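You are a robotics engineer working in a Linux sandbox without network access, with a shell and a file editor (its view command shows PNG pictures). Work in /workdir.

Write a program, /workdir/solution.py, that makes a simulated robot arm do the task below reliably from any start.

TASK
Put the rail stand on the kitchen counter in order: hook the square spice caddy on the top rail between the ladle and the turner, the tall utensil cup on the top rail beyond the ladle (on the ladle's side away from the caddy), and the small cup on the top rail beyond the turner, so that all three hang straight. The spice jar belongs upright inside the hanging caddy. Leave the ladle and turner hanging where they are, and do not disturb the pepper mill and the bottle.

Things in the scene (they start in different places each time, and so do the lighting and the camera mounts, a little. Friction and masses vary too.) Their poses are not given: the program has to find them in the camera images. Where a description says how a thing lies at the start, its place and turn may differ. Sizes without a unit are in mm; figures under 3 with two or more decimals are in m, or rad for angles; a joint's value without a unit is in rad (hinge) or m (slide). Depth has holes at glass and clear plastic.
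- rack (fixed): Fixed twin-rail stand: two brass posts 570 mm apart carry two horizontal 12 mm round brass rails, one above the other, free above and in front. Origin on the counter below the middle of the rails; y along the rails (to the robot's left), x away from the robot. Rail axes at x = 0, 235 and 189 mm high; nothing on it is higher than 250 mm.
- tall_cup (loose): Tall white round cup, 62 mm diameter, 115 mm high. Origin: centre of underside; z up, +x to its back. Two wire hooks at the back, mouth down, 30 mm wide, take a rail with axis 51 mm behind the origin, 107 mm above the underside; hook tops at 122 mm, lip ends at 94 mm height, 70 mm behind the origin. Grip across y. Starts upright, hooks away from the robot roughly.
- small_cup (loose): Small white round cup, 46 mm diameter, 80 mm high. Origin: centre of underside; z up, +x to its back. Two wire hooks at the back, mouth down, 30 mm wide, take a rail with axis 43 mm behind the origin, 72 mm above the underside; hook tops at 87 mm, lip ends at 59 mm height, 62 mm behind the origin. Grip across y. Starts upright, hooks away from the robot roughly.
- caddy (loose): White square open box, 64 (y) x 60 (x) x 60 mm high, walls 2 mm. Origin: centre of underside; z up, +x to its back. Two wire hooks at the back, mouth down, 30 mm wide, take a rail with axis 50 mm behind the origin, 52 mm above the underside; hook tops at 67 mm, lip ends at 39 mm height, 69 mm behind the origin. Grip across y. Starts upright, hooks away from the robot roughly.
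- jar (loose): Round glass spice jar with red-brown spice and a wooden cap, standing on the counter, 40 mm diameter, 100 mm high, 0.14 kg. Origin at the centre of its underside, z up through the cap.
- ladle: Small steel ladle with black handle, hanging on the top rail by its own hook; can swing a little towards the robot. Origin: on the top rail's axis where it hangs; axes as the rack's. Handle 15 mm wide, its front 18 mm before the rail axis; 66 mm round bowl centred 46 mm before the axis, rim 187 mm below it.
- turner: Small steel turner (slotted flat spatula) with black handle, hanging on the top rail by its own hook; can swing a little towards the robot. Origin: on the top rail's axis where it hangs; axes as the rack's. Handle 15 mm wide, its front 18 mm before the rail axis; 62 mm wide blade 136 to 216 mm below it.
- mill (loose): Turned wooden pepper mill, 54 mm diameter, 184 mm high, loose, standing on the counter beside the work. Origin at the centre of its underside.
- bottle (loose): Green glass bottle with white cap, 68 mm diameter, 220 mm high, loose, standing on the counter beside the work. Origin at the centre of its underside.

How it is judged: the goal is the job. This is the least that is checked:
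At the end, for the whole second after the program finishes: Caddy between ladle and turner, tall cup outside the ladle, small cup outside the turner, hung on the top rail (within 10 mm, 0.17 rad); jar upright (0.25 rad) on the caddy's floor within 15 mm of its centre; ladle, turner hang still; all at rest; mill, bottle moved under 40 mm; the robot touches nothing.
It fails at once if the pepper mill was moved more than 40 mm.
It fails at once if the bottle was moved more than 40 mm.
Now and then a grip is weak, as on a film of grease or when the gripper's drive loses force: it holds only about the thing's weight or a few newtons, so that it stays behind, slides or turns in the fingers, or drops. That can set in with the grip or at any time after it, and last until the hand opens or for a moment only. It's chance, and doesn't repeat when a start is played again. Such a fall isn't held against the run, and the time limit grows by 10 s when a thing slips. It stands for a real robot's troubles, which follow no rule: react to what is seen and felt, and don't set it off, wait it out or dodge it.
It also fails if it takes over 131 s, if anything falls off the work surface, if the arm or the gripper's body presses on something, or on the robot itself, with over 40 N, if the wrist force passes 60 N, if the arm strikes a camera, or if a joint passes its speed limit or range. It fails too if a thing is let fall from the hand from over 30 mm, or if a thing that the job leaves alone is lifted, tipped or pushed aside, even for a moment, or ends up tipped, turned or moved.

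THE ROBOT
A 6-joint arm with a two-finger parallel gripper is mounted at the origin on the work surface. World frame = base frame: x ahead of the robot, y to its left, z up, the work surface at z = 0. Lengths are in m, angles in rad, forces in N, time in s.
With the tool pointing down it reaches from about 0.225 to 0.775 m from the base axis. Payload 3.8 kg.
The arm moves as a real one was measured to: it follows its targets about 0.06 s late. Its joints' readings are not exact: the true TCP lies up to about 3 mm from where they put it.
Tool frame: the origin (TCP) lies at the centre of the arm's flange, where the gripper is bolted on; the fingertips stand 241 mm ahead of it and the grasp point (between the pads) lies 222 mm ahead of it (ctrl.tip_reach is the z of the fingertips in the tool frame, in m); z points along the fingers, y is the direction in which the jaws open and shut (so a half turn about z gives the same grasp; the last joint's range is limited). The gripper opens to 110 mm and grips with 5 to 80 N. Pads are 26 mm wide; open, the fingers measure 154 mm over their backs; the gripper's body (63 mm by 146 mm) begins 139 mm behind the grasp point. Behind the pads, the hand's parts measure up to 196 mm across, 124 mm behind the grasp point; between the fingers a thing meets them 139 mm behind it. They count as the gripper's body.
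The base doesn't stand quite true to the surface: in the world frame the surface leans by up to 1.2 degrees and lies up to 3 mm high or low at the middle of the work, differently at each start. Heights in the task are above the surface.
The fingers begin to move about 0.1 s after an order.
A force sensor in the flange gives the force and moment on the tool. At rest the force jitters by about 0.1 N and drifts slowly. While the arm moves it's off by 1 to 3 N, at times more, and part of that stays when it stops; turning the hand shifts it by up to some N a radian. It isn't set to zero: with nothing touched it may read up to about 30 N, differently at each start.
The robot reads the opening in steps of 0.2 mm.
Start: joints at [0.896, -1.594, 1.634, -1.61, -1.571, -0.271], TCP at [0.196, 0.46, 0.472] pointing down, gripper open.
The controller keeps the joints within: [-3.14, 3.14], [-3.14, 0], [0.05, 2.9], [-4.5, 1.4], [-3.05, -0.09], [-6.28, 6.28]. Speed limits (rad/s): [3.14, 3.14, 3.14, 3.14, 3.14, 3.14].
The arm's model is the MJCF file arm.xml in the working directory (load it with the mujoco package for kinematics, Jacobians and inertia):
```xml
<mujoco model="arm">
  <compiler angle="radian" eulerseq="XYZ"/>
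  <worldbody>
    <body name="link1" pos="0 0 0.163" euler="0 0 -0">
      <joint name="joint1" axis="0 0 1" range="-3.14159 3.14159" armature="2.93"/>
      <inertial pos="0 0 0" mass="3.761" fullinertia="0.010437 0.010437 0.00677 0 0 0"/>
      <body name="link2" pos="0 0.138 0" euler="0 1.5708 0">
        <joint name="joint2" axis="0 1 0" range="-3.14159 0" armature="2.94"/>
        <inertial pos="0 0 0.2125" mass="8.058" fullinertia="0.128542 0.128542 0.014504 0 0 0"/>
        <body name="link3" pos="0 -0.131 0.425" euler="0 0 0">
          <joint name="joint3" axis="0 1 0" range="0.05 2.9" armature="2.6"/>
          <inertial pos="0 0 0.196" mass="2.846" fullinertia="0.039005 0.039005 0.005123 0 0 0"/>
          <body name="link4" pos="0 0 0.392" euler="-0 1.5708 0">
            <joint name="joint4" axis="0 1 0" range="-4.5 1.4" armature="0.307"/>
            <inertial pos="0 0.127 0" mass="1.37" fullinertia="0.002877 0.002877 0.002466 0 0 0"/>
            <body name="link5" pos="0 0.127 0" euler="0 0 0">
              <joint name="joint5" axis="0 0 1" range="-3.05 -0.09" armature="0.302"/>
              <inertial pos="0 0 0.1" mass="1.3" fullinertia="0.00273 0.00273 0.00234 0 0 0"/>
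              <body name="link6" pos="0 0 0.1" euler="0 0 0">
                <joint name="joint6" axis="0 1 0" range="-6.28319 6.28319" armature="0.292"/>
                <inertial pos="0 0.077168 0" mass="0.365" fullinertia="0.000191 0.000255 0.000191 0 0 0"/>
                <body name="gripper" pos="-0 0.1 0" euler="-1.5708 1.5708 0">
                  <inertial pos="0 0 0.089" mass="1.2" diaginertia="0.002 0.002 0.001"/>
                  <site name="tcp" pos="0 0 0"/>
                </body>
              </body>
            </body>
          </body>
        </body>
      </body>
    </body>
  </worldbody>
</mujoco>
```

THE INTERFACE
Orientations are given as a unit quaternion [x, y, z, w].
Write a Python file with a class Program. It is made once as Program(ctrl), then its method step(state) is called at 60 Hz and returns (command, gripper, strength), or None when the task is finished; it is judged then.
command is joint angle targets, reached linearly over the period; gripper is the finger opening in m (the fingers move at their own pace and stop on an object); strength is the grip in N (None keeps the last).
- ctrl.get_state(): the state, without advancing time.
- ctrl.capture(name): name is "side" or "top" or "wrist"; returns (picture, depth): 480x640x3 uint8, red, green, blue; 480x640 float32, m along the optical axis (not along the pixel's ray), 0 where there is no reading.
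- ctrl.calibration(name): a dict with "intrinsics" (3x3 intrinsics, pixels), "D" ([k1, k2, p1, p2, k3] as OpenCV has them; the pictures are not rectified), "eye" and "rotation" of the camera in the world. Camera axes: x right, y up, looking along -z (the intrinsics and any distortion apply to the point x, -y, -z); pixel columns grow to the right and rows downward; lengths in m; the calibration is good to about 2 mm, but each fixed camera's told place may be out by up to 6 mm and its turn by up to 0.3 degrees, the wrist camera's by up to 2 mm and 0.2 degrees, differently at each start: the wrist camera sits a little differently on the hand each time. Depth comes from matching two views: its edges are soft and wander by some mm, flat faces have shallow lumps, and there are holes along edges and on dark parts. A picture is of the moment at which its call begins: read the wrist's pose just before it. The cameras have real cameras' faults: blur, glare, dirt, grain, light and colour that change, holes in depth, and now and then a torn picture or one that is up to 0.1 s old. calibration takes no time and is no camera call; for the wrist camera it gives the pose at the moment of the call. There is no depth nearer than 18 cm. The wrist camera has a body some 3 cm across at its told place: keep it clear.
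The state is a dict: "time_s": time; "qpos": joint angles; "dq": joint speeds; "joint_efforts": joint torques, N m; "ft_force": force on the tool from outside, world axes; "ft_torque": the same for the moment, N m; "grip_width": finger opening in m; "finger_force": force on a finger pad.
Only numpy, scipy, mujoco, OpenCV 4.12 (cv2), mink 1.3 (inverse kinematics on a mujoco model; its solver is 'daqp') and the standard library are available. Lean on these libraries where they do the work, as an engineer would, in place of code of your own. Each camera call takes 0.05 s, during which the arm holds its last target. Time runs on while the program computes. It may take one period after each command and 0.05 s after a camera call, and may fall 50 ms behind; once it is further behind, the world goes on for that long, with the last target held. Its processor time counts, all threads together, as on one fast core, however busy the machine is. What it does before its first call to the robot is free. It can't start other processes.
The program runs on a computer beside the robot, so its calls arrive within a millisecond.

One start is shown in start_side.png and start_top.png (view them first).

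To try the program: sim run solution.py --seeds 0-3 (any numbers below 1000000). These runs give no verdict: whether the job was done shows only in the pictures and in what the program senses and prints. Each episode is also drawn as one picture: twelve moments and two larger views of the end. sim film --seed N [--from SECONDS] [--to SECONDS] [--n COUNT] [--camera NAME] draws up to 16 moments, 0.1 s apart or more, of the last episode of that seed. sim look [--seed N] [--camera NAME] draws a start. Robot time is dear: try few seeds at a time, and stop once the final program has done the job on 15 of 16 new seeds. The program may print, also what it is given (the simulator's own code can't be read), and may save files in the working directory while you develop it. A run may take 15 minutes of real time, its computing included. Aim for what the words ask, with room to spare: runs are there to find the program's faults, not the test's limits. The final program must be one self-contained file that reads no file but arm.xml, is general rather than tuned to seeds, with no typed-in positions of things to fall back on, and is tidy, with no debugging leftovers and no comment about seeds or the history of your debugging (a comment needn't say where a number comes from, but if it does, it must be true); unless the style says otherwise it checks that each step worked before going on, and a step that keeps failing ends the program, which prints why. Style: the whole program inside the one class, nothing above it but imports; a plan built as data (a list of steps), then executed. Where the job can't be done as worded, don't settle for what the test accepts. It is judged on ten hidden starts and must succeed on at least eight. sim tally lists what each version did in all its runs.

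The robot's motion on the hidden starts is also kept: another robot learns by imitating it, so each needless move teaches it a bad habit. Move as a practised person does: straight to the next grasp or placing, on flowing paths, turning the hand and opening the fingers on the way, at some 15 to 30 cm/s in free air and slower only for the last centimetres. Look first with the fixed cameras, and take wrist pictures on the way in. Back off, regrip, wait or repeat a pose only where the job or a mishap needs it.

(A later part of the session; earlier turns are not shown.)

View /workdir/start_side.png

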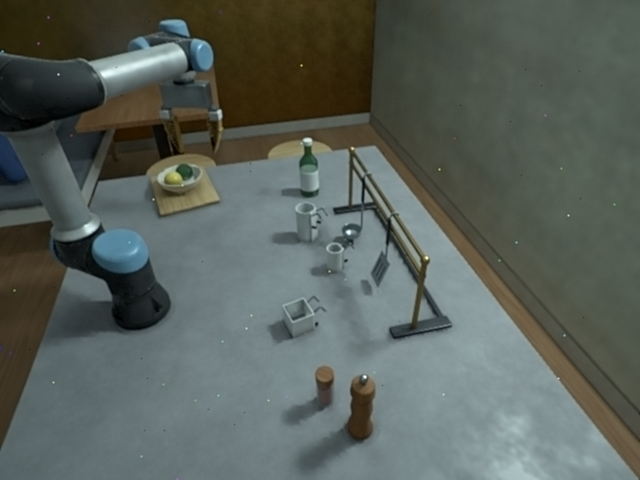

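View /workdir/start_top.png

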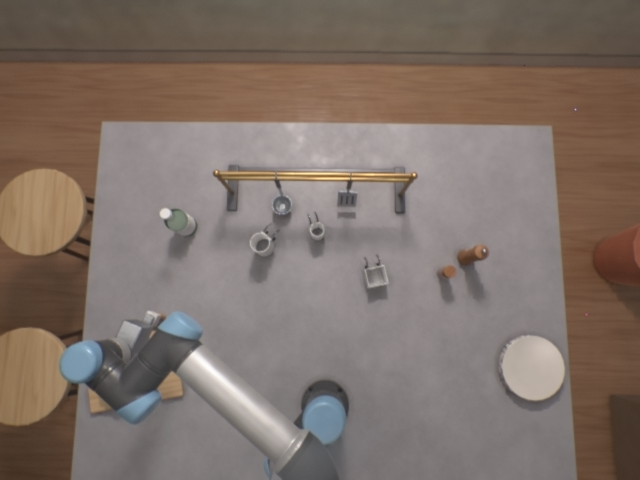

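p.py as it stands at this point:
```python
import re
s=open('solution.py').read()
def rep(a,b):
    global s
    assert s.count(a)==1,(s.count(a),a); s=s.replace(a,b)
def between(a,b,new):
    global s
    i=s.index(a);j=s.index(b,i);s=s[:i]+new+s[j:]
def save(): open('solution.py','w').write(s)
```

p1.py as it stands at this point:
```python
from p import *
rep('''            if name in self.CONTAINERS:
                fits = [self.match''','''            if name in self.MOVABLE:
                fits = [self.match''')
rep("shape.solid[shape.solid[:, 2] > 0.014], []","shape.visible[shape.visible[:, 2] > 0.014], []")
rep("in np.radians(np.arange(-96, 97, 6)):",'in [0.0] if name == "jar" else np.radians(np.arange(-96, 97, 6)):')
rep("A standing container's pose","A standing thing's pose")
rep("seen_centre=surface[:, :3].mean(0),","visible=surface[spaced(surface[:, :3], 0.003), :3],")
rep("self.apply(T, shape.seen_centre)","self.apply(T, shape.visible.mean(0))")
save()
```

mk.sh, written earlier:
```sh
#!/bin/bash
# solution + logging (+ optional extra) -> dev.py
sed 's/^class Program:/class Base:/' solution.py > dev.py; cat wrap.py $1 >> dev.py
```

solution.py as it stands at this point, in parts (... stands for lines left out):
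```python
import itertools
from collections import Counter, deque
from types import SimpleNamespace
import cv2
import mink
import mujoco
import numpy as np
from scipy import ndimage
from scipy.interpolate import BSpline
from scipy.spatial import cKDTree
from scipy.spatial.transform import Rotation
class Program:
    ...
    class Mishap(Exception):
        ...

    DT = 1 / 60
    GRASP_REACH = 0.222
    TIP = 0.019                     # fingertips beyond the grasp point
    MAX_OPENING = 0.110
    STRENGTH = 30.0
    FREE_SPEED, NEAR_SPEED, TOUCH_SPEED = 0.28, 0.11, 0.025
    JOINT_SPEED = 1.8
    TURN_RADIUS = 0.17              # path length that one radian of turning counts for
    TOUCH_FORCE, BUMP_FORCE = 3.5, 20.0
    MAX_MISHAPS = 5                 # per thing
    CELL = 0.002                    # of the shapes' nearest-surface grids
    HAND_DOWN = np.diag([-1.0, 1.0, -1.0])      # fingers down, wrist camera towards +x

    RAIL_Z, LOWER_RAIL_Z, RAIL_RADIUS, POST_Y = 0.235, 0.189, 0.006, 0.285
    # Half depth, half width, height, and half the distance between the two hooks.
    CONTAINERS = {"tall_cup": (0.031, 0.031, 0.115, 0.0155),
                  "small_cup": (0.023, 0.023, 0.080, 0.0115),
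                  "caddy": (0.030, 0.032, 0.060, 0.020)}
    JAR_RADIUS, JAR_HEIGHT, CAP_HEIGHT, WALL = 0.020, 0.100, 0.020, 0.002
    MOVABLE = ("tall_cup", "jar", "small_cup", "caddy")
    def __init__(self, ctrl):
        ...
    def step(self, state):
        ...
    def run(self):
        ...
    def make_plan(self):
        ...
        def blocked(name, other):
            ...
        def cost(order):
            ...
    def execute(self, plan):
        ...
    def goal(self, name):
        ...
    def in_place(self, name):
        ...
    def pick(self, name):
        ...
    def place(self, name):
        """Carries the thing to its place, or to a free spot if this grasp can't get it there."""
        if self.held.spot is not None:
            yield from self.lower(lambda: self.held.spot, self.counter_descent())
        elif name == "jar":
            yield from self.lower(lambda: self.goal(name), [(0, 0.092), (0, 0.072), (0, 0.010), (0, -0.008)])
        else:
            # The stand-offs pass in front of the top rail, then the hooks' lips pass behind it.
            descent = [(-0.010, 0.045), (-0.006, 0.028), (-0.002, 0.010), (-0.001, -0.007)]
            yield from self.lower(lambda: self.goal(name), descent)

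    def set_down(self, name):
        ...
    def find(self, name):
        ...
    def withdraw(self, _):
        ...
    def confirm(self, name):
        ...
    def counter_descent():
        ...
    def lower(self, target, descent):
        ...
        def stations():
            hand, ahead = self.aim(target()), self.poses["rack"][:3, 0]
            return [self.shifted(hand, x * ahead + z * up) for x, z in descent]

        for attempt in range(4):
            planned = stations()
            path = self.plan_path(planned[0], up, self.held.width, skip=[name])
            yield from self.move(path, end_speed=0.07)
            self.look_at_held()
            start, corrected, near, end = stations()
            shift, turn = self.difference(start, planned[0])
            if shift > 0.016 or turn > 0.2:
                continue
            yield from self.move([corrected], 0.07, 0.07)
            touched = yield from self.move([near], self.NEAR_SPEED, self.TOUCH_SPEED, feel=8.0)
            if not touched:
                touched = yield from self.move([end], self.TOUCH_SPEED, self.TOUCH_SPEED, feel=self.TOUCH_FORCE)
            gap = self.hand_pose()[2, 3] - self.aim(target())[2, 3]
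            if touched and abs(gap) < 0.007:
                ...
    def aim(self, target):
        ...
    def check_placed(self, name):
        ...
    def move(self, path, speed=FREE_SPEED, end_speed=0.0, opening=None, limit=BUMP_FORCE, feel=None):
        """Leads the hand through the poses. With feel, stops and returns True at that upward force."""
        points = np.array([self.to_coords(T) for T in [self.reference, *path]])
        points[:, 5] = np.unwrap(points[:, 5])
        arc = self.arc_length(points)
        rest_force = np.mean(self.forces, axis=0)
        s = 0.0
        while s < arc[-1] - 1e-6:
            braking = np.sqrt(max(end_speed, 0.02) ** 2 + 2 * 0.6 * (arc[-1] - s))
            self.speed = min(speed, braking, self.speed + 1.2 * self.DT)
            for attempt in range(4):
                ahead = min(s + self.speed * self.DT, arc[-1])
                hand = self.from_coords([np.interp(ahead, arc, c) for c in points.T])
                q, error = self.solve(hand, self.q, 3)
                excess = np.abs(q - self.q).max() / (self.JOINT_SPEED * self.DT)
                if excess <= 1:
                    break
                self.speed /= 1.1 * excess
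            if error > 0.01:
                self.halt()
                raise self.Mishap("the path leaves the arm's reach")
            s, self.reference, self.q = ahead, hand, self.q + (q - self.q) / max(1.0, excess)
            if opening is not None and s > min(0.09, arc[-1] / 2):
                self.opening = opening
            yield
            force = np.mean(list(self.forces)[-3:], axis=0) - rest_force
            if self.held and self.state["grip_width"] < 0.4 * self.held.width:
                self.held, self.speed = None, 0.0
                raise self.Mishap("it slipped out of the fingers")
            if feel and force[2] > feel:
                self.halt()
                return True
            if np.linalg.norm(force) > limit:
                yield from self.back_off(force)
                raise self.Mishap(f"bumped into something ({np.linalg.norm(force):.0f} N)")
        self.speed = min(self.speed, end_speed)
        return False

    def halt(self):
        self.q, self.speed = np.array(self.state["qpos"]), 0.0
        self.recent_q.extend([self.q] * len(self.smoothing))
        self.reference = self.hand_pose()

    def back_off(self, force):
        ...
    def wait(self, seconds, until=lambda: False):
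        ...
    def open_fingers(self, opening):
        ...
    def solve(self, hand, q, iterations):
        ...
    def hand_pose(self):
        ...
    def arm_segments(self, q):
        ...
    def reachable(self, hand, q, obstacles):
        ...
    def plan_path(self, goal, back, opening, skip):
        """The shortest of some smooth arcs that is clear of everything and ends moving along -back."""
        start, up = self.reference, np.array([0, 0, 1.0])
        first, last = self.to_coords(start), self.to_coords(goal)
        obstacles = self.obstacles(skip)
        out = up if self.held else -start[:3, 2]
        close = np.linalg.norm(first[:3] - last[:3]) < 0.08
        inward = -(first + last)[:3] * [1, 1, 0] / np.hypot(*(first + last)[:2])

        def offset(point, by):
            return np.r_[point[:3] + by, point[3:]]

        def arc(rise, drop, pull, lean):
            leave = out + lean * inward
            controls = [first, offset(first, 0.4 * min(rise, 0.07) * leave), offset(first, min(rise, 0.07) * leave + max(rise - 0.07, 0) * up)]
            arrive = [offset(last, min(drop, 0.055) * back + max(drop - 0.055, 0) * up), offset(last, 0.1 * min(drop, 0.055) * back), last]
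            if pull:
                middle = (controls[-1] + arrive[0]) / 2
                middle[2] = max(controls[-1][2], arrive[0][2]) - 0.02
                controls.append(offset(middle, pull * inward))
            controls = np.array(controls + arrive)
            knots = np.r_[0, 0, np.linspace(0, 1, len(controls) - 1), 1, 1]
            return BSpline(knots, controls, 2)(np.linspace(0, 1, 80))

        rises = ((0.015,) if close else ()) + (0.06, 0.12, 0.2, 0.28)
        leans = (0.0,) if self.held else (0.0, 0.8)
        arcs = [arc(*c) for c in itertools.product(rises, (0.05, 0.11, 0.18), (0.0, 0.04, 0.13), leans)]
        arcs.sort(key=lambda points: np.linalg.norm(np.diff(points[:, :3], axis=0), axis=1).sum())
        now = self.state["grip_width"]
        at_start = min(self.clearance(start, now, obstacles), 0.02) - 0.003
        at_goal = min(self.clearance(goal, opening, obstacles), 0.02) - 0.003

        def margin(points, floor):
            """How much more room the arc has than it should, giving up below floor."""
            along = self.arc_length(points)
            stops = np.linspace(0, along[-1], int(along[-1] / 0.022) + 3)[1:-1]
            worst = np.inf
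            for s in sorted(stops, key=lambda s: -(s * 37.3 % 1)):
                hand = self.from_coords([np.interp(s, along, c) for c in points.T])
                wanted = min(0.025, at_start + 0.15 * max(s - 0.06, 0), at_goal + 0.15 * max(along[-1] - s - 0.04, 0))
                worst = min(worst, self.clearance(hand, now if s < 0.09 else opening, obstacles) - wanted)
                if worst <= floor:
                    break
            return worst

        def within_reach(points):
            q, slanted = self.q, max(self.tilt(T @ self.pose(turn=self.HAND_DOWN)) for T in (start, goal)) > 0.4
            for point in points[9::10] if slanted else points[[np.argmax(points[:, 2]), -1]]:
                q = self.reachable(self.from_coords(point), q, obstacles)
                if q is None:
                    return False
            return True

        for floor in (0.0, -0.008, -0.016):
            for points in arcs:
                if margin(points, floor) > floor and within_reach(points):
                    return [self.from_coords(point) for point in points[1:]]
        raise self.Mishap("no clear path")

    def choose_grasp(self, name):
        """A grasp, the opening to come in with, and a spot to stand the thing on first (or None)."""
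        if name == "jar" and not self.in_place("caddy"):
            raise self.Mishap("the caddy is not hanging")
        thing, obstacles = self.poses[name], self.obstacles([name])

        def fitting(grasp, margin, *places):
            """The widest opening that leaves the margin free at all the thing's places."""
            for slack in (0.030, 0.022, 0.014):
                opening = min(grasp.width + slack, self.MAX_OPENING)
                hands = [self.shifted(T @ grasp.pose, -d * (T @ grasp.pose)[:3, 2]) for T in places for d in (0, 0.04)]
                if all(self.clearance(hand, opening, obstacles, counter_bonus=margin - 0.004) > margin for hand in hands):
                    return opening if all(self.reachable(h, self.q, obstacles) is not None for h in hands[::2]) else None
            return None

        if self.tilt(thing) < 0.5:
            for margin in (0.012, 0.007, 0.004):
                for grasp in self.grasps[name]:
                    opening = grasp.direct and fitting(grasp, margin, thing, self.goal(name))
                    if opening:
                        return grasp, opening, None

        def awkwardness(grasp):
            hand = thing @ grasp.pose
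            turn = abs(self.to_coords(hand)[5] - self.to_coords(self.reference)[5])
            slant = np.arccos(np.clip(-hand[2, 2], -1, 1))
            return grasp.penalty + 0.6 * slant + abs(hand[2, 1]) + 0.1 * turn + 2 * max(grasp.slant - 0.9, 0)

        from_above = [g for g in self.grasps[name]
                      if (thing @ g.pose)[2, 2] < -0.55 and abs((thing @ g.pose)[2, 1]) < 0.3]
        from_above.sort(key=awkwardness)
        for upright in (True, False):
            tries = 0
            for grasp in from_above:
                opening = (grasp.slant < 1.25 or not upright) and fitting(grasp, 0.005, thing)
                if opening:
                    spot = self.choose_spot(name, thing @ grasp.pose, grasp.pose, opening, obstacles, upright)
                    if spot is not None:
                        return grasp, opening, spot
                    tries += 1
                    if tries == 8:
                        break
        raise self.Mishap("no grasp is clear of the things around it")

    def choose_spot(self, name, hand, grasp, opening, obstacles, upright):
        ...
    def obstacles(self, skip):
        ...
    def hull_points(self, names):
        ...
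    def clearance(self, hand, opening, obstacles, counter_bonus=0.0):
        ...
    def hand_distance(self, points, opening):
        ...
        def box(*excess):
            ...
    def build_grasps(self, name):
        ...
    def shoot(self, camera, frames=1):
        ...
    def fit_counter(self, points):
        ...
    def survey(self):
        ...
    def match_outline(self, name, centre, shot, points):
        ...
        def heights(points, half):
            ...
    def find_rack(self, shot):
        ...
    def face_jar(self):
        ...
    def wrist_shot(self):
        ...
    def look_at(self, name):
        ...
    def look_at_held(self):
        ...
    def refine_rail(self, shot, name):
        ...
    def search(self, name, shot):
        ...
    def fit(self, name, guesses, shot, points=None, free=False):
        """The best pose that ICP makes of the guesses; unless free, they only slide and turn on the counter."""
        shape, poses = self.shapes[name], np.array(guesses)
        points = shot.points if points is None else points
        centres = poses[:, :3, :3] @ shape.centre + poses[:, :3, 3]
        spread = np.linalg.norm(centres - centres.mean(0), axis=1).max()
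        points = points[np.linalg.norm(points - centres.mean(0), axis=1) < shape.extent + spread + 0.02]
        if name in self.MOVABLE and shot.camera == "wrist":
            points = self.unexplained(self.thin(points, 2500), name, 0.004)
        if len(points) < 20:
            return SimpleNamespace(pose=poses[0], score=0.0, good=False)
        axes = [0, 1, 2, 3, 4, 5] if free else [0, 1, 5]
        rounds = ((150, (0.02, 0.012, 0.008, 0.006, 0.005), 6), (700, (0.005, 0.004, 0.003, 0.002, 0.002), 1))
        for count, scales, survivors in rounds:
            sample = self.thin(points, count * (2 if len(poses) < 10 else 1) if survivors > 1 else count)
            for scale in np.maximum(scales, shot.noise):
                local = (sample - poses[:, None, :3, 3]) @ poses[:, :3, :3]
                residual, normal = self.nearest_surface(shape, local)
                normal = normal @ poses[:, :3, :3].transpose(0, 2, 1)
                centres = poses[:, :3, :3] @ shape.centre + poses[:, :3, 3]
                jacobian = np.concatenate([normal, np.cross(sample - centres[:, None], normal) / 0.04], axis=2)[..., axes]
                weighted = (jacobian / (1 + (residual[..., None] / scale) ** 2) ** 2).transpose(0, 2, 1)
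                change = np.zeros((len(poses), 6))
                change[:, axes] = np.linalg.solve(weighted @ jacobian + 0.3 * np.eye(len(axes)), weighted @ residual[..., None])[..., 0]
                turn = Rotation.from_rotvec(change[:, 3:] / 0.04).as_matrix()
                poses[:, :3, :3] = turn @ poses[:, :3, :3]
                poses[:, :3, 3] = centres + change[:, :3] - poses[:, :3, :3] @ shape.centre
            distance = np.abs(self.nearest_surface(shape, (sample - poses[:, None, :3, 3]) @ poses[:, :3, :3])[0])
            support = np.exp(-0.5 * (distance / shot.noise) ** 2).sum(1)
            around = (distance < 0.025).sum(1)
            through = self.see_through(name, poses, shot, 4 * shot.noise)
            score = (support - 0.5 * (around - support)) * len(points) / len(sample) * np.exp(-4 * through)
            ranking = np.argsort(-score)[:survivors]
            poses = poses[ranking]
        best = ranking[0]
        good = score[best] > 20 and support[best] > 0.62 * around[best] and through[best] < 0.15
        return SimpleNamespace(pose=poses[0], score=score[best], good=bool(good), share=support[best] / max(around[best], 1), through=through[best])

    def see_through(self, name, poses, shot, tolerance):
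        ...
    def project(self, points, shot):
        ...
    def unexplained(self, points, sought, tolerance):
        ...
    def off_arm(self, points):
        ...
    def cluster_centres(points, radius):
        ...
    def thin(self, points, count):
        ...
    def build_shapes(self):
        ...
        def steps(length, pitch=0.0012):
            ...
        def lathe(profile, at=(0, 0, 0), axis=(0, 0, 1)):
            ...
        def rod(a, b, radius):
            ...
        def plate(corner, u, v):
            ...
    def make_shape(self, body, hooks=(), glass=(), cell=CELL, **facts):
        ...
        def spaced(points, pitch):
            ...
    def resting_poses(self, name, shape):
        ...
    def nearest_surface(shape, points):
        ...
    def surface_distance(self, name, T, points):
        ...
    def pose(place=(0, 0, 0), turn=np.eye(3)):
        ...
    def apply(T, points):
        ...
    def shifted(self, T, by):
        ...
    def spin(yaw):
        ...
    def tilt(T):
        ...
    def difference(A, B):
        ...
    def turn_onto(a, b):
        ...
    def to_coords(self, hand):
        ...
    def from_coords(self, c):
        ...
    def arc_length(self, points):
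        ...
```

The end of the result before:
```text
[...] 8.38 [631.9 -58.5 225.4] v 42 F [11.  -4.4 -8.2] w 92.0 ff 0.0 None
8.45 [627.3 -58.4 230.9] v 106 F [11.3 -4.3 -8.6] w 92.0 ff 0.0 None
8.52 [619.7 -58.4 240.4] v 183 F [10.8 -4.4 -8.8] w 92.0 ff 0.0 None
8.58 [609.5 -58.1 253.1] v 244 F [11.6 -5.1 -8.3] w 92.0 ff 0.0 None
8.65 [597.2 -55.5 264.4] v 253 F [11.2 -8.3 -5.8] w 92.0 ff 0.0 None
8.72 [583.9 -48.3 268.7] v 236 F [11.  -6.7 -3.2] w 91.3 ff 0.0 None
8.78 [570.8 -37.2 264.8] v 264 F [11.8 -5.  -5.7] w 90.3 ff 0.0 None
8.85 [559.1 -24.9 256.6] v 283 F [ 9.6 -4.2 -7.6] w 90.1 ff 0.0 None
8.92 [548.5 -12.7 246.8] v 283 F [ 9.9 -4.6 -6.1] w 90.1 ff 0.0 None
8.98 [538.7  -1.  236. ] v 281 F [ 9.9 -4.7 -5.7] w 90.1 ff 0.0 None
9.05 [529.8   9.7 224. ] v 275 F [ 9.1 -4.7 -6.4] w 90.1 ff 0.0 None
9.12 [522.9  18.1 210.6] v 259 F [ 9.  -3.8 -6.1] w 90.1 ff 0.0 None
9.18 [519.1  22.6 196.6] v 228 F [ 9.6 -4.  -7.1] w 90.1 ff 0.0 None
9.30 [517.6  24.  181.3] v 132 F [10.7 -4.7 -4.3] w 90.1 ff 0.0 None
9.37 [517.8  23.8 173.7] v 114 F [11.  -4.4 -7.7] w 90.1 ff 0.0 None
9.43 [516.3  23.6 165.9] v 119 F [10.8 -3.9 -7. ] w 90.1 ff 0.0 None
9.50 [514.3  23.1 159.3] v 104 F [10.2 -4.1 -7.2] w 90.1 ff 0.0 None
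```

```bash
cd /workdir; cat > p1.py <<'E'
from p import *
rep('''        rest_force = np.mean(self.forces, axis=0)
        s = 0.0
        while s < arc[-1] - 1e-6:
            braking = np.sqrt(max(end_speed, 0.02) ** 2 + 2 * 0.6 * (arc[-1] - s))
            self.speed = min(speed, braking, self.speed + 1.2 * self.DT)
''','''        marks, allowed = self.speed_profile(points, arc, speed, end_speed)
        rest_force = np.mean(self.forces, axis=0)
        s = 0.0
        while s < arc[-1] - 1e-6:
            self.speed = min(np.interp(s, marks, allowed), self.speed + self.ACCELERATION * self.DT)
''')
rep('''            if self.held and self.state["grip_width"] < 0.4''','''            if speed > self.NEAR_SPEED:
                rest_force += 0.08 * force          # the sensor's offset wanders as the hand turns
            if self.held and self.state["grip_width"] < 0.4''')
rep('''    def halt(self):''','''    def speed_profile(self, points, arc, speed, end_speed):
        """The speed allowed along a path: less in bends, and down to end_speed ahead of its end."""
        marks = np.linspace(0, arc[-1], int(arc[-1] / 0.004) + 3)
        line = np.array([np.interp(marks, arc, c) for c in points.T[:3]])
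        bend = np.linalg.norm(np.gradient(np.gradient(line, marks[1], axis=1), marks[1], axis=1), axis=0)
        allowed = np.minimum(speed, np.sqrt(self.ACCELERATION / (bend + 1e-6)).clip(0.08))
        allowed[marks >= arc[-1] - 0.15 * end_speed - 1e-9] = max(end_speed, 0.02)
        to_go = marks - marks[:, None]
        return marks, np.sqrt(np.where(to_go >= 0, allowed ** 2 + self.ACCELERATION * to_go, np.inf).min(1))

    def halt(self):''')
rep("    JOINT_SPEED = 1.8\n","    ACCELERATION, JOINT_SPEED = 1.2, 1.8\n")
rep("TOUCH_FORCE, BUMP_FORCE = 3.5, 20.0","TOUCH_FORCE, BUMP_FORCE = 3.5, 16.0")
rep("[(-0.010, 0.045), (-0.006, 0.028), (-0.002, 0.010), (-0.001, -0.007)]","[(-0.013, 0.042), (-0.004, 0.025), (0, 0.011), (0.001, -0.006)]")
rep("if touched and abs(gap) < 0.007:","if touched and abs(gap) < 0.009:")
rep("support[best] > 0.62","support[best] > 0.55")
between('        out = up if self.held else','        def within_reach(points)','''        now = self.state["grip_width"]
        at_start = min(self.clearance(start, now, obstacles), 0.03) - 0.003
        at_goal = min(self.clearance(goal, opening, obstacles), 0.03) - 0.003
        inward = -(first + last)[:3] * [1, 1, 0] / np.hypot(*(first + last)[:2])
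        # A held thing is lifted; empty fingers leave along their length or slide off sideways too.
        out, sideways = -start[:3, 2], start[:3, 0] * np.sign(start[:3, 0] @ inward)
        exits = [0.07 * up] if self.held else [0.06 * out, 0.025 * out + 0.07 * sideways]
        if at_start > 0.025 or np.linalg.norm(first[:3] - last[:3]) < 0.08:
            exits.append(0.001 * up)

        def offset(point, by):
            return np.r_[point[:3] + by, point[3:]]

        def arc(leave, rise, drop, pull):
            controls = [first, offset(first, 0.3 * leave), offset(first, leave + rise * up)]
            arrive = [offset(last, 0.045 * back + drop * up), offset(last, 0.002 * back), last]
            if pull:
                middle = (controls[-1] + arrive[0]) / 2
                middle[2] = max(controls[-1][2], arrive[0][2]) - 0.02
                controls.append(offset(middle, pull * inward))
            controls = np.array(controls + arrive)
            knots = np.r_[0, 0, np.linspace(0, 1, len(controls) - 1), 1, 1]
            return BSpline(knots, controls, 2)(np.linspace(0, 1, 120))

        arcs = [arc(*c) for c in itertools.product(exits, (0, 0.05, 0.12, 0.2), (0, 0.05, 0.12), (0, 0.04, 0.13))]
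        arcs.sort(key=lambda points: np.linalg.norm(np.diff(points[:, :3], axis=0), axis=1).sum())

        def margin(points, floor):
            """How much more room the arc has than it should, giving up below floor."""
            along = self.arc_length(points)
            stops = np.r_[0.012, 0.024, np.arange(0.036, along[-1], 0.02)]
            worst = np.inf
            for s in np.r_[stops[1::3], stops[::3], stops[2::3]]:
                hand = self.from_coords([np.interp(s, along, c) for c in points.T])
                wanted = min(0.025, at_start + 0.15 * max(s - 0.07, 0), at_goal + 0.15 * max(along[-1] - s - 0.04, 0))
                worst = min(worst, self.clearance(hand, now if s < 0.09 else opening, obstacles) - wanted)
                if worst <= floor:
                    break
            return worst

''')
rep("points[9::10] if slanted","points[14::15] if slanted")
rep('''            for margin in (0.012, 0.007, 0.004):
                for grasp in self.grasps[name]:
                    opening = grasp.direct and fitting(grasp, margin, thing, self.goal(name))
''','''            direct = [grasp for grasp in self.grasps[name] if grasp.direct]
            # The fingers pass the caddy's rim closely whichever way they hold the jar.
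            ends = (thing, self.shifted(self.goal(name), [0, 0, 0.02 * (name == "jar")]))
            for margin in (0.012, 0.007, 0.004):
                for grasp in direct:
                    opening = fitting(grasp, margin, *ends)
''')
save()
E
python p1.py; ./mk.sh; sim run dev.py --seeds 1-4
```

```text
seed 1: ran (28.17 s, 0.29 s of it while the program computed)
  peaks (forces smoothed over 0.04 s; joint_speed as a share of its limit): {'wrist_N': 7.27, 'joint_speed': 0.38}
  printed:
    id 22837_6579
     0.20 GRASP tall_cup plain 0.00 slant 0.00 w 0.060 open 0.090 at [508.4 185.4   0. ] tilt 0.00 
     2.48  fit tall_cup 5 w d [ 6.4 -7.   0. ] [ 0.   0.  -5.6] sc 1081 sh 0.80 th 0.00 lift -0.9 
     5.99  fit tall_cup 1 w d [1.  1.5 1.1] [-0.4 -0.1 -0.1] sc 1308 sh 0.83 th 0.00 lift -0.9 
     5.99  rail dx -3.3 dyaw -1.10
     7.14  halt gap [1.  0.1 1.6] F [3.5 0.4 3.8]
     7.39  fit tall_cup 2 w d [ 1.9  0.6 -0.8] [ 0.3 -0.8  1.3] sc 1046 sh 0.79 th 0.00 lift -0.1 
     7.39 PLACED tall_cup [1.4 1.3 1.5] [ 0.3 -0.8  1.3]
     7.39 GRASP small_cup plain 0.31 slant 0.17 w 0.044 open 0.058 at [ 469.8 -381.5    0. ] tilt 0.00 
     8.91  fit small_cup 5 w d [-0.1  1.7  0. ] [ 0.   0.  -0.1] sc 277 sh 0.64 th 0.05 lift 0.6 
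    12.93  fit small_cup 1 w d [2.  1.5 1. ] [-0.6 -0.8 -1.6] sc 1018 sh 0.78 th 0.05 lift 0.2 
    12.93  rail dx -7.1 dyaw -0.02
    14.01  halt gap [1.  0.  3.1] F [ 4.9 -0.3  4.4]
    14.21  fit small_cup 2 w d [ 2.4  0.6 -2.3] [ 0.3 -1.  -1.3] sc 784 sh 0.71 th 0.02 lift -0.0 
    14.21 PLACED small_cup [ 2.  -0.8  1.6] [ 0.3 -1.1 -1.3]
    14.21 GRASP caddy plain 0.00 slant 0.00 w 0.062 open 0.092 at [508.2  14.5   0. ] tilt 0.00 
    15.71  fit caddy 5 w d [ 0.2 -2.4  0. ] [ 0.   0.  -0.4] sc 989 sh 0.82 th 0.00 lift 0.0 
    18.32  fit caddy 1 w d [ 0.9  2.4 -0.1] [ 0.1 -0.2 -0.4] sc 1740 sh 0.90 th 0.00 lift -0.4 
    18.32  rail dx 3.5 dyaw -0.01
    19.59  halt gap [ 1.   0.1 -0.8] F [0.2 1.  9. ]
    19.84  fit caddy 2 w d [ 0.6 -0.2  0.2] [-0.2 -0.6 -0.1] sc 1331 sh 0.84 th 0.00 lift -0.1 
    19.84 PLACED caddy [ 1.1 -0.1 -0. ] [-0.2 -0.7 -0.1]
    19.84 GRASP jar plain 0.00 slant 0.00 w 0.040 open 0.070 at [424.    6.4   0. ] tilt 0.00 
    21.04  fit jar 1 w d [-2. -1.  0.] [ 0.   0.  -6.3] sc 492 sh 0.92 th 0.03 lift 0.6 
    23.91  fit jar 1 w d [ 0.8 -0.1 -0.1] [-1.  -0.4 -1.6] sc 995 sh 0.89 th 0.02 lift -0.5 
    23.91  fit caddy 1 w d [-0.9  1.2 -0. ] [ 0.9 -0.2  0.3] sc 545 sh 0.81 th 0.00 lift -0.5 
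    25.56  halt gap [ 0.1  0.  -0.4] F [0.9 0.9 7.7]
    25.82  fit jar 2 w d [0.6 0.7 0.2] [-0.6 -0.  -4. ] sc 572 sh 0.78 th 0.03 lift -0.1 
    25.82 PLACED jar [ 0.7  0.7 -0.2] [-0.6 -0.  -4. ]
    26.82 confirm tall_cup [0.01, 0.0]
    26.82 confirm small_cup [0.13, 0.0]
    26.82 confirm caddy [0.01, 0.0]
    26.82 confirm jar [0.02, 0.0]
    Done at 26.8 s: the containers hang and the jar is in the caddy.
seed 2: ran (28.21 s, 0.29 s of it while the program computed)
  peaks (forces smoothed over 0.04 s; joint_speed as a share of its limit): {'wrist_N': 6.43, 'joint_speed': 0.54}
  printed:
    id 22837_6581
     0.20 GRASP caddy plain 0.00 slant 0.00 w 0.062 open 0.092 at [534.2 234.    0. ] tilt 0.00 
     2.48  fit caddy 5 w d [-8.2  1.   0. ] [ 0.  0. -3.] sc 1000 sh 0.78 th 0.00 lift 1.0 
     5.88  fit caddy 1 w d [0.3 0.3 0.1] [-0.2  0.1  0.5] sc 1743 sh 0.90 th 0.00 lift 0.2 
     5.88  rail dx 0.1 dyaw -1.36
     7.09  halt gap [ 0.6 -0.  -0.3] F [-2.4  0.2  7.3]
     7.34  fit caddy 2 w d [0.3 0.1 0.3] [ 0.2 -0.3 -0.1] sc 1462 sh 0.89 th 0.00 lift -0.1 
     7.34 PLACED caddy [ 0.6 -0.1  0.2] [ 0.2 -0.3 -0.1]
     7.34 GRASP tall_cup plain 0.00 slant 0.00 w 0.060 open 0.090 at [486.4 -84.7   0. ] tilt 0.00 
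     8.57  fit tall_cup 5 w d [ 1.2 -2.8  0. ] [ 0.   0.  -0.6] sc 1068 sh 0.80 th 0.00 lift -0.4 
    11.53  fit tall_cup 1 w d [ 0.7 -0.1  1.1] [-0.3 -0.1  0.5] sc 1398 sh 0.87 th 0.00 lift 0.2 
    11.53  rail dx 3.9 dyaw 0.08
    12.69  halt gap [ 0.8 -0.   1.9] F [ 3.4 -0.7  3.7]
    12.94  fit tall_cup 2 w d [ 1.4  1.2 -1. ] [ 0.5 -0.4  0.5] sc 1138 sh 0.83 th 0.00 lift -0.1 
    12.94 PLACED tall_cup [1.5 0.8 1.3] [ 0.5 -0.4  0.5]
    12.94 GRASP small_cup plain 0.00 slant 0.00 w 0.044 open 0.074 at [ 389.1 -342.1    0. ] tilt 0.00 
    14.32  fit small_cup 5 w d [-2.1 -1.5  0. ] [0.  0.  0.6] sc 655 sh 0.76 th 0.00 lift -0.7 
    18.18  fit small_cup 1 w d [ 0.8 -0.2  1.1] [-0.1 -0.2  3.7] sc 1055 sh 0.76 th 0.03 lift 1.1 
    18.18  rail dx -7.3 dyaw -0.05
    19.31  halt gap [ 0.9 -0.1  1.7] F [ 3.3 -0.9  5.3]
    19.56  fit small_cup 2 w d [ 0.8 -1.1 -0.3] [-0.4 -0.4  1.2] sc 896 sh 0.84 th 0.02 lift -0.1 
    19.56 PLACED small_cup [1.2 0.3 1.8] [-0.4 -0.5  1.2]
    19.56 GRASP jar plain 0.00 slant 0.00 w 0.040 open 0.070 at [468.7 149.3   0. ] tilt 0.00 
    20.79  fit jar 1 w d [-2.2 -0.6  0. ] [  0.    0.  -10.1] sc 455 sh 0.91 th 0.05 lift -0.5 
    23.96  fit jar 1 w d [ 0.4 -0.6  0.2] [0.1 0.1 6.4] sc 1060 sh 0.92 th 0.00 lift 0.8 
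    23.96  fit caddy 1 w d [ 3.2 -0.9 -0.1] [-0.5 -0.5  0.7] sc 630 sh 0.83 th 0.01 lift 0.8 
    25.59  halt gap [ 0. -0. -0.] F [ 0.3 -0.9  4.7]
    25.86  fit jar 2 w d [-0.2 -0.3  0.2] [ 0.4  0.6 -8.3] sc 670 sh 0.92 th 0.04 lift -0.4 
    25.86 PLACED jar [-0.3 -0.3  0.1] [ 0.4  0.6 -8.3]
    26.86 confirm tall_cup [0.01, 0.04]
    26.86 confirm small_cup [0.02, 0.0]
    26.86 confirm caddy [0.0, 0.0]
    26.86 confirm jar [0.02, 0.01]
    Done at 26.9 s: the containers hang and the jar is in the caddy.
seed 3: ran (29.34 s, 0.26 s of it while the program computed)
  peaks (forces smoothed over 0.04 s; joint_speed as a share of its limit): {'wrist_N': 7.44, 'joint_speed': 0.56}
  printed:
    id 22837_6582
     0.20 GRASP tall_cup plain 0.00 slant 0.00 w 0.060 open 0.090 at [ 345.  -339.6    0. ] tilt 0.00 
     3.86  fit tall_cup 5 w d [-1.   1.8  0. ] [ 0.  0. -1.] sc 1005 sh 0.81 th 0.01 lift 2.7 
     6.96  fit tall_cup 1 w d [0.8 0.1 0.5] [-0.3 -0.1 -0.9] sc 1418 sh 0.86 th 0.00 lift -0.0 
     6.96  rail dx 1.5 dyaw -0.70
     8.09  halt gap [0.9 0.  2.4] F [ 3.9 -0.   3.5]
     8.34  fit tall_cup 2 w d [ 2.3  2.  -1.5] [ 0.6 -1.1 -1.4] sc 1179 sh 0.86 th 0.00 lift -0.1 
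     8.34 PLACED tall_cup [ 1.1 -0.3  2. ] [ 0.6 -1.2 -1.4]
     8.34 GRASP caddy plain 0.35 slant 0.35 w 0.062 open 0.084 at [ 547.5 -187.     0. ] tilt 0.00 
     9.69  fit caddy 5 w d [-1.   2.1  0. ] [0.  0.  3.4] sc 623 sh 0.74 th 0.01 lift 0.3 
    12.61  fit caddy 1 w d [ 0.9  1.7 -0. ] [ 0.9  0.1 -0.8] sc 1536 sh 0.87 th 0.01 lift -0.7 
    12.61  rail dx -4.6 dyaw 0.03
    13.79  halt gap [0.9 0.  0. ] F [ 1.5 -0.1  5.1]
    14.01  fit caddy 2 w d [ 0.3  0.2 -0.3] [ 0.4 -0.2 -0.2] sc 1229 sh 0.87 th 0.01 lift 0.0 
    14.01 PLACED caddy [ 0.9 -0.4 -0. ] [ 0.4 -0.3 -0.2]
    14.01 GRASP small_cup plain 0.00 slant 0.00 w 0.044 open 0.074 at [444.4 100.8   0. ] tilt 0.00 
    15.43  fit small_cup 5 w d [2.3 4.5 0. ] [ 0.   0.  -2.4] sc 538 sh 0.76 th 0.04 lift -0.3 
    18.29  fit small_cup 1 w d [0.8 0.5 1.2] [ 0.  -0.5 -2. ] sc 1077 sh 0.83 th 0.05 lift -0.6 
    18.29  rail dx -2.3 dyaw -0.12
    19.43  halt gap [ 0.9 -0.   2.1] F [ 3.6 -0.2  3.6]
    19.68  fit small_cup 2 w d [ 1.6  0.8 -0.9] [-0.1 -1.1 -2.3] sc 900 sh 0.82 th 0.01 lift -0.1 
    19.68 PLACED small_cup [ 1.  -0.8  2.1] [-0.1 -1.2 -2.3]
    19.68 GRASP jar plain 0.00 slant 0.00 w 0.040 open 0.070 at [369.  341.9   0. ] tilt 0.00 
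    21.43  fit jar 1 w d [ 1.1 -1.9  0. ] [ 0.   0.  -8.9] sc 564 sh 0.92 th 0.00 lift -0.2 
    25.07  fit jar 1 w d [0.7 0.1 0. ] [-0.   0.  -5.6] sc 1041 sh 0.92 th 0.01 lift 1.0 
    25.07  fit caddy 1 w d [ 2.8 -0.   0. ] [-0.4 -0.1 -0.1] sc 574 sh 0.80 th 0.01 lift 1.0 
    26.73  halt gap [ 0.   0.  -0.4] F [-1.2  0.5  8.6]
    26.99  fit jar 2 w d [ 0.9 -0.6  0.2] [-0.6 -0.1 -5.5] sc 651 sh 0.93 th 0.05 lift -0.2 
    26.99 PLACED jar [ 0.9 -0.5 -0.2] [-0.6 -0.1 -5.5]
    27.99 confirm tall_cup [0.0, 0.0]
    27.99 confirm small_cup [0.01, 0.0]
    27.99 confirm caddy [0.01, 0.0]
    27.99 confirm jar [0.0, 0.0]
    Done at 28.0 s: the containers hang and the jar is in the caddy.
seed 4: ran (29.79 s, 0.31 s of it while the program computed)
  peaks (forces smoothed over 0.04 s; joint_speed as a share of its limit): {'wrist_N': 6.62, 'joint_speed': 0.53}
  printed:
    id 22837_6584
     0.20 GRASP tall_cup plain 0.00 slant 0.00 w 0.060 open 0.090 at [558.8 386.3   0. ] tilt 0.00 
     2.34  fit tall_cup 5 w d [ 4.6  0.2 -0. ] [ 0.   0.  -3.3] sc 1030 sh 0.80 th 0.00 lift -0.9 
     6.33  fit tall_cup 1 w d [0.6 0.  1.1] [-0.3 -0.1 -0.1] sc 1425 sh 0.86 th 0.00 lift -0.3 
     6.33  rail dx -0.5 dyaw -0.82
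     7.47  halt gap [ 1.  -0.1  1.7] F [ 3.7 -0.7  3.6]
     7.72  fit tall_cup 2 w d [ 1.5  0.7 -0.9] [ 0.3 -0.5 -1.5] sc 1180 sh 0.86 th 0.00 lift -0.1 
     7.72 PLACED tall_cup [ 1.6 -1.   1.2] [ 0.3 -0.5 -1.5]
     7.72 GRASP caddy plain 0.17 slant 0.17 w 0.062 open 0.092 at [ 515.  -191.2   -0. ] tilt 0.00 
     8.94  fit caddy 5 w d [ 0. -3.  0.] [ 0.   0.  -2.2] sc 629 sh 0.73 th 0.01 lift 0.2 
    12.24  fit caddy 1 w d [0.8 1.2 0. ] [ 0.3 -0.2  0.2] sc 1684 sh 0.90 th 0.01 lift -0.2 
    12.24  rail dx -3.6 dyaw 0.01
    13.44  halt gap [ 1.1 -0.1  0.2] F [ 4.6 -0.7  4.6]
    13.69  fit caddy 2 w d [ 1.  -0.1 -0.4] [-0.  -0.5 -0.1] sc 1406 sh 0.87 th 0.00 lift -0.1 
    13.69 PLACED caddy [ 1.6 -0.2  0.3] [-0.  -0.6 -0.1]
    13.69 GRASP jar plain 0.00 slant 0.00 w 0.040 open 0.070 at [453.6 -19.1  -0. ] tilt 0.00 
    14.94  fit jar 1 w d [-1.5 -0.2  0. ] [ 0.   0.  -0.3] sc 534 sh 0.91 th 0.02 lift 0.4 
    17.86  fit jar 1 w d [ 0.5 -0.2  0. ] [ -0.1   0.1 -14.7] sc 1044 sh 0.94 th 0.02 lift -0.2 
    17.86  fit caddy 1 w d [-1.2 -0.3  0.1] [-0.3 -0.4  0.5] sc 523 sh 0.79 th 0.01 lift -0.2 
    19.51  halt gap [ 0.1 -0.  -0.3] F [ 1.1 -0.   7.6]
    19.77  fit jar 2 w d [ 0.8 -0.1  0.3] [ -0.1   0.3 -12.5] sc 675 sh 0.93 th 0.04 lift -0.3 
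    19.77 PLACED jar [ 0.9 -0.1 -0.1] [ -0.1   0.3 -12.5]
    19.77 GRASP small_cup plain 0.00 slant 0.00 w 0.044 open 0.074 at [ 432.7 -275.3    0. ] tilt 0.00 
    21.88  fit small_cup 5 w d [3.8 3.4 0. ] [ 0.   0.  -2.9] sc 617 sh 0.73 th 0.00 lift 0.1 
    26.02  fit small_cup 1 w d [0.5 0.3 1. ] [-0.2  0.  -1.9] sc 1238 sh 0.83 th 0.01 lift -0.3 
    26.02  rail dx -3.0 dyaw -0.14
    27.19  halt gap [ 1.  -0.1  1.3] F [3.1 0.4 5.7]
    27.44  fit small_cup 2 w d [1.1 0.7 0.1] [-0.1 -0.8  1.6] sc 907 sh 0.82 th 0.02 lift -0.2 
    27.44 PLACED small_cup [1.  2.  2.1] [-0.1 -0.9  1.5]
    28.44 confirm tall_cup [0.0, 0.0]
    28.44 confirm small_cup [0.04, 0.0]
    28.44 confirm caddy [0.01, 0.0]
    28.44 confirm jar [0.02, 0.0]
    Done at 28.4 s: the containers hang and the jar is in the caddy.
seed 1 drawn, picture: /workdir/pics/film_14_1.png
seed 2 drawn, picture: /workdir/pics/film_14_2.png
seed 3 drawn, picture: /workdir/pics/film_14_3.png
seed 4 drawn, picture: /workdir/pics/film_14_4.png
4 run
```

```bash
cd /workdir; cat > drop.py <<'E'

Logged=Program
class Program(Logged):
    def __init__(s,c):
        super().__init__(c); s.r=np.random.default_rng(int(abs(c.calibration('top')['eye'][0])*1e7)+SALT); s.when={n:s.r.uniform(.05,1.0) for n in WHO}; s.z0=None; s.n=0
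    def step(s,st):
        r=super().step(st)
        if r is None: return r
        h=s.held
        if h and h.name in s.when and h.spot is None:
            z=(s.hand_pose()@h.pose)[2,3]
            if z>s.when[h.name]*(s.goal(h.name)[2,3]+.03): s.P('INJECT drop',h.name,'z %.0f'%(z*1e3)); del s.when[h.name]; s.n=14; s.w=h.width+.008
        if s.n>0: s.n-=1; return r[0],s.w,r[2]
        return r
    def search(s,n,shot):
        r=super().search(n,shot); T=s.poses[n]; s.P(' search',n,shot.camera,r,T[:3,3]*1e3,'up',T[2,:3].round(2).tolist()); return r
    def fit(s,n,g,shot,*a,**k):
        return Base.fit(s,n,g,shot,*a,**k) if QUIET and not s.held else super().fit(n,g,shot,*a,**k)
WHO=Base.MOVABLE; SALT=0; QUIET=True
E
./mk.sh drop.py; sim run dev.py --seeds 5-6
```

```text
seed 5: ran (30.58 s, 1.27 s of it while the program computed)
  peaks (forces smoothed over 0.04 s; joint_speed as a share of its limit): {'wrist_N': 5.66, 'joint_speed': 0.47}
  printed:
    id 22915_12379
     0.20 GRASP small_cup plain 0.00 slant 0.00 w 0.044 open 0.074 at [ 498.6 -157.1    0. ] tilt 0.00 
     5.11 INJECT drop small_cup z 65
    5.6 s, place small_cup: it slipped out of the fingers
     6.08  search small_cup wrist True [ 521.  -168.7    0. ] up [0.0, 0.0, 1.0]
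     6.08 GRASP small_cup plain 0.00 slant 0.00 w 0.044 open 0.074 at [ 521.  -168.7    0. ] tilt 0.00 
       gap 0.18 at 6.08
     9.78  fit small_cup 1 w d [1.2 0.4 1. ] [ 0.6 -0.5 -0.5] sc 1255 sh 0.82 th 0.01 lift -0.2 
     9.78  rail dx -3.3 dyaw -0.88
    10.94  halt gap [ 1.  -0.   0.9] F [ 4.4 -0.8  3.5]
    11.19 PLACED small_cup [1.4 0.9 1.2] [-0.1 -0.6  0.9]
    11.19 GRASP caddy plain 0.00 slant 0.00 w 0.062 open 0.092 at [ 382.5 -310.5    0. ] tilt 0.00 
    15.47 INJECT drop caddy z 182
    16.0 s, place caddy: it slipped out of the fingers
    16.46  search caddy wrist False [ 383.1 -312.3    0. ] up [0.0, 0.0, 1.0]
    16.58  search caddy top False [ 383.1 -312.3    0. ] up [0.0, 0.0, 1.0]
    16.82  search caddy side True [582.5 -20.7  31. ] up [-0.0, -1.0, 0.0]
    16.82 GRASP caddy plain 3.53 slant 1.75 w 0.071 open 0.101 at [582.5 -20.7  31. ] tilt 1.57 ('spot', array([ 480.2, -132.6,   31. ]), np.float64(1.57))
       gap 0.67 at 16.46
    19.7 s, pick caddy: no firm grip (fingers 59 mm apart)
    20.18  search caddy wrist True [590.9 -20.3  32.9] up [-0.01, -1.0, 0.0]
    20.18 GRASP caddy plain 3.53 slant 1.75 w 0.071 open 0.101 at [590.9 -20.3  32.9] tilt 1.57 ('spot', array([ 516.5, -141.2,   31.2]), np.float64(1.57))
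       gap 0.21 at 20.18
    22.6 s, pick caddy: no firm grip (fingers 59 mm apart)
    23.14  search caddy wrist True [596.7 -20.4  33. ] up [-0.01, -1.0, -0.0]
    23.14 GRASP caddy plain 3.53 slant 1.75 w 0.071 open 0.101 at [596.7 -20.4  33. ] tilt 1.58 ('spot', array([ 515. , -141.5,   31.4]), np.float64(1.58))
       gap 0.19 at 23.14
    25.6 s, pick caddy: no firm grip (fingers 59 mm apart)
    26.08  search caddy wrist True [601.8 -20.6  32.9] up [-0.01, -1.0, 0.0]
    26.08 GRASP caddy plain 3.53 slant 1.75 w 0.071 open 0.085 at [601.8 -20.6  32.9] tilt 1.57 ('spot', array([ 513.4, -141.7,   31.1]), np.float64(1.57))
       gap 0.19 at 26.08
    28.6 s, pick caddy: no firm grip (fingers 60 mm apart)
    29.07  search caddy wrist True [607.4 -21.7  32.9] up [-0.01, -1.0, -0.0]
    29.1 s, pick caddy: no grasp is clear of the things around it
    Stopped: pick caddy keeps failing.
seed 6: ran (49.24 s, 0.84 s of it while the program computed)
  peaks (forces smoothed over 0.04 s; joint_speed as a share of its limit): {'wrist_N': 11.88, 'joint_speed': 0.55}
  printed:
    id 22915_12380
     0.20 GRASP tall_cup plain 0.00 slant 0.00 w 0.060 open 0.090 at [392.2 347.    0. ] tilt 0.00 
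     3.31 INJECT drop tall_cup z 10
    3.8 s, place tall_cup: it slipped out of the fingers
     4.29  search tall_cup wrist False [397.5 350.7   0. ] up [0.0, 0.0, 1.0]
     4.39  search tall_cup top False [397.5 350.7   0. ] up [0.0, 0.0, 1.0]
     4.70  search tall_cup side True [385.2 363.2  -2.1] up [-0.01, 0.04, 1.0]
     4.70 GRASP tall_cup plain 0.00 slant 0.00 w 0.060 open 0.090 at [385.2 363.2  -2.1] tilt 0.04 
       gap 0.73 at 4.29
     9.06  fit tall_cup 1 w d [ 0.4 -0.1 -0. ] [-0.  -0.   0.2] sc 1373 sh 0.83 th 0.00 lift 0.6 
     9.06  rail dx -3.4 dyaw -1.06
    10.21  halt gap [ 1.  -0.1  1.2] F [ 4.4 -1.   4. ]
    10.46 PLACED tall_cup [1.6 1.5 1. ] [ 0.3 -0.4  1.6]
    10.46 GRASP caddy plain 0.00 slant 0.00 w 0.062 open 0.092 at [ 506.6 -197.4    0. ] tilt 0.00 
    14.44 INJECT drop caddy z 144
    14.9 s, place caddy: it slipped out of the fingers
    15.43  search caddy wrist True [ 580.7 -125.2    0. ] up [0.0, 0.0, 1.0]
    15.43 GRASP caddy plain 0.17 slant 0.17 w 0.062 open 0.092 at [ 580.7 -125.2    0. ] tilt 0.00 
       gap 0.16 at 15.43
    19.28  fit caddy 1 w d [ 1.1  0.5 -0.1] [ 0.4 -0.2  0.3] sc 1715 sh 0.89 th 0.01 lift -0.4 
    19.28  rail dx 2.4 dyaw -0.01
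    20.50  halt gap [ 1.  -0.   0.5] F [ 3.8 -0.5  4.2]
    20.75 PLACED caddy [ 1.5 -0.3  0.5] [ 0.5 -0.9 -0.2]
    20.75 GRASP jar plain 0.00 slant 0.00 w 0.040 open 0.070 at [416.3  87.7   0. ] tilt 0.00 
    23.82 INJECT drop jar z 49
    24.3 s, place jar: it slipped out of the fingers
    24.77  search jar wrist True [445.2  66.4   0. ] up [0.0, 0.0, 1.0]
    24.77 GRASP jar plain 0.00 slant 0.00 w 0.040 open 0.070 at [445.2  66.4   0. ] tilt 0.00 
    28.62  fit jar 1 w d [ 1.  -0.3 -0.2] [-0.  -0.4 -8.2] sc 1020 sh 0.93 th 0.02 lift 0.3 
    28.62  fit caddy 1 w d [-0.4  0.5 -0. ] [ 0.2 -0.5  0. ] sc 538 sh 0.81 th 0.00 lift 0.3 
    30.25  halt gap [ 0.  0. -0.] F [0.3 0.2 7. ]
    30.52 PLACED jar [ 0.6 -0.5 -0.1] [ -1.    0.3 -14.1]
    30.52 GRASP small_cup plain 0.13 slant 0.00 w 0.044 open 0.074 at [ 553.2 -369.6    0. ] tilt 0.00 
    34.20 INJECT drop small_cup z 112
    34.7 s, place small_cup: it slipped out of the fingers
    35.17  search small_cup wrist True [ 536.7 -328.4   22. ] up [1.0, 0.0, 0.0]
    35.17 GRASP small_cup plain 1.87 slant 0.87 w 0.044 open 0.074 at [ 536.7 -328.4   22. ] tilt 1.57 ('spot', array([ 347.6, -307.6,   -2. ]), np.float64(0.0))
       gap 0.19 at 35.17
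    39.84  fit small_cup 1 w d [0.1 0.5 0.4] [ 1.1  0.2 -1.9] sc 1717 sh 0.83 th 0.02 lift -1.5 
    40.88  halt gap [-0.   0.   2.1] F [ 2.8  2.8 14.2]
    41.12 GRASP small_cup plain 0.00 slant 0.00 w 0.044 open 0.074 at [ 347.5 -307.6    0.1] tilt 0.00 
    45.39  fit small_cup 1 w d [-0.1 -0.2  2.3] [0.1 0.  0.4] sc 1270 sh 0.84 th 0.01 lift -1.8 
    45.39  rail dx 4.6 dyaw 0.00
    46.64  halt gap [ 1.  -0.   0.9] F [ 3.8 -0.4  3.9]
    46.89 PLACED small_cup [1.3 0.1 1.2] [ 0.5 -0.6 -0.7]
    47.89 confirm tall_cup [0.0, 0.0]
    47.89 confirm small_cup [0.05, 0.0]
    47.89 confirm caddy [0.01, 0.0]
    47.89 confirm jar [0.05, 0.0]
    Done at 47.9 s: the containers hang and the jar is in the caddy.
seed 5 drawn, picture: /workdir/pics/film_16_5.png
seed 6 drawn, picture: /workdir/pics/film_16_6.png
2 run
```

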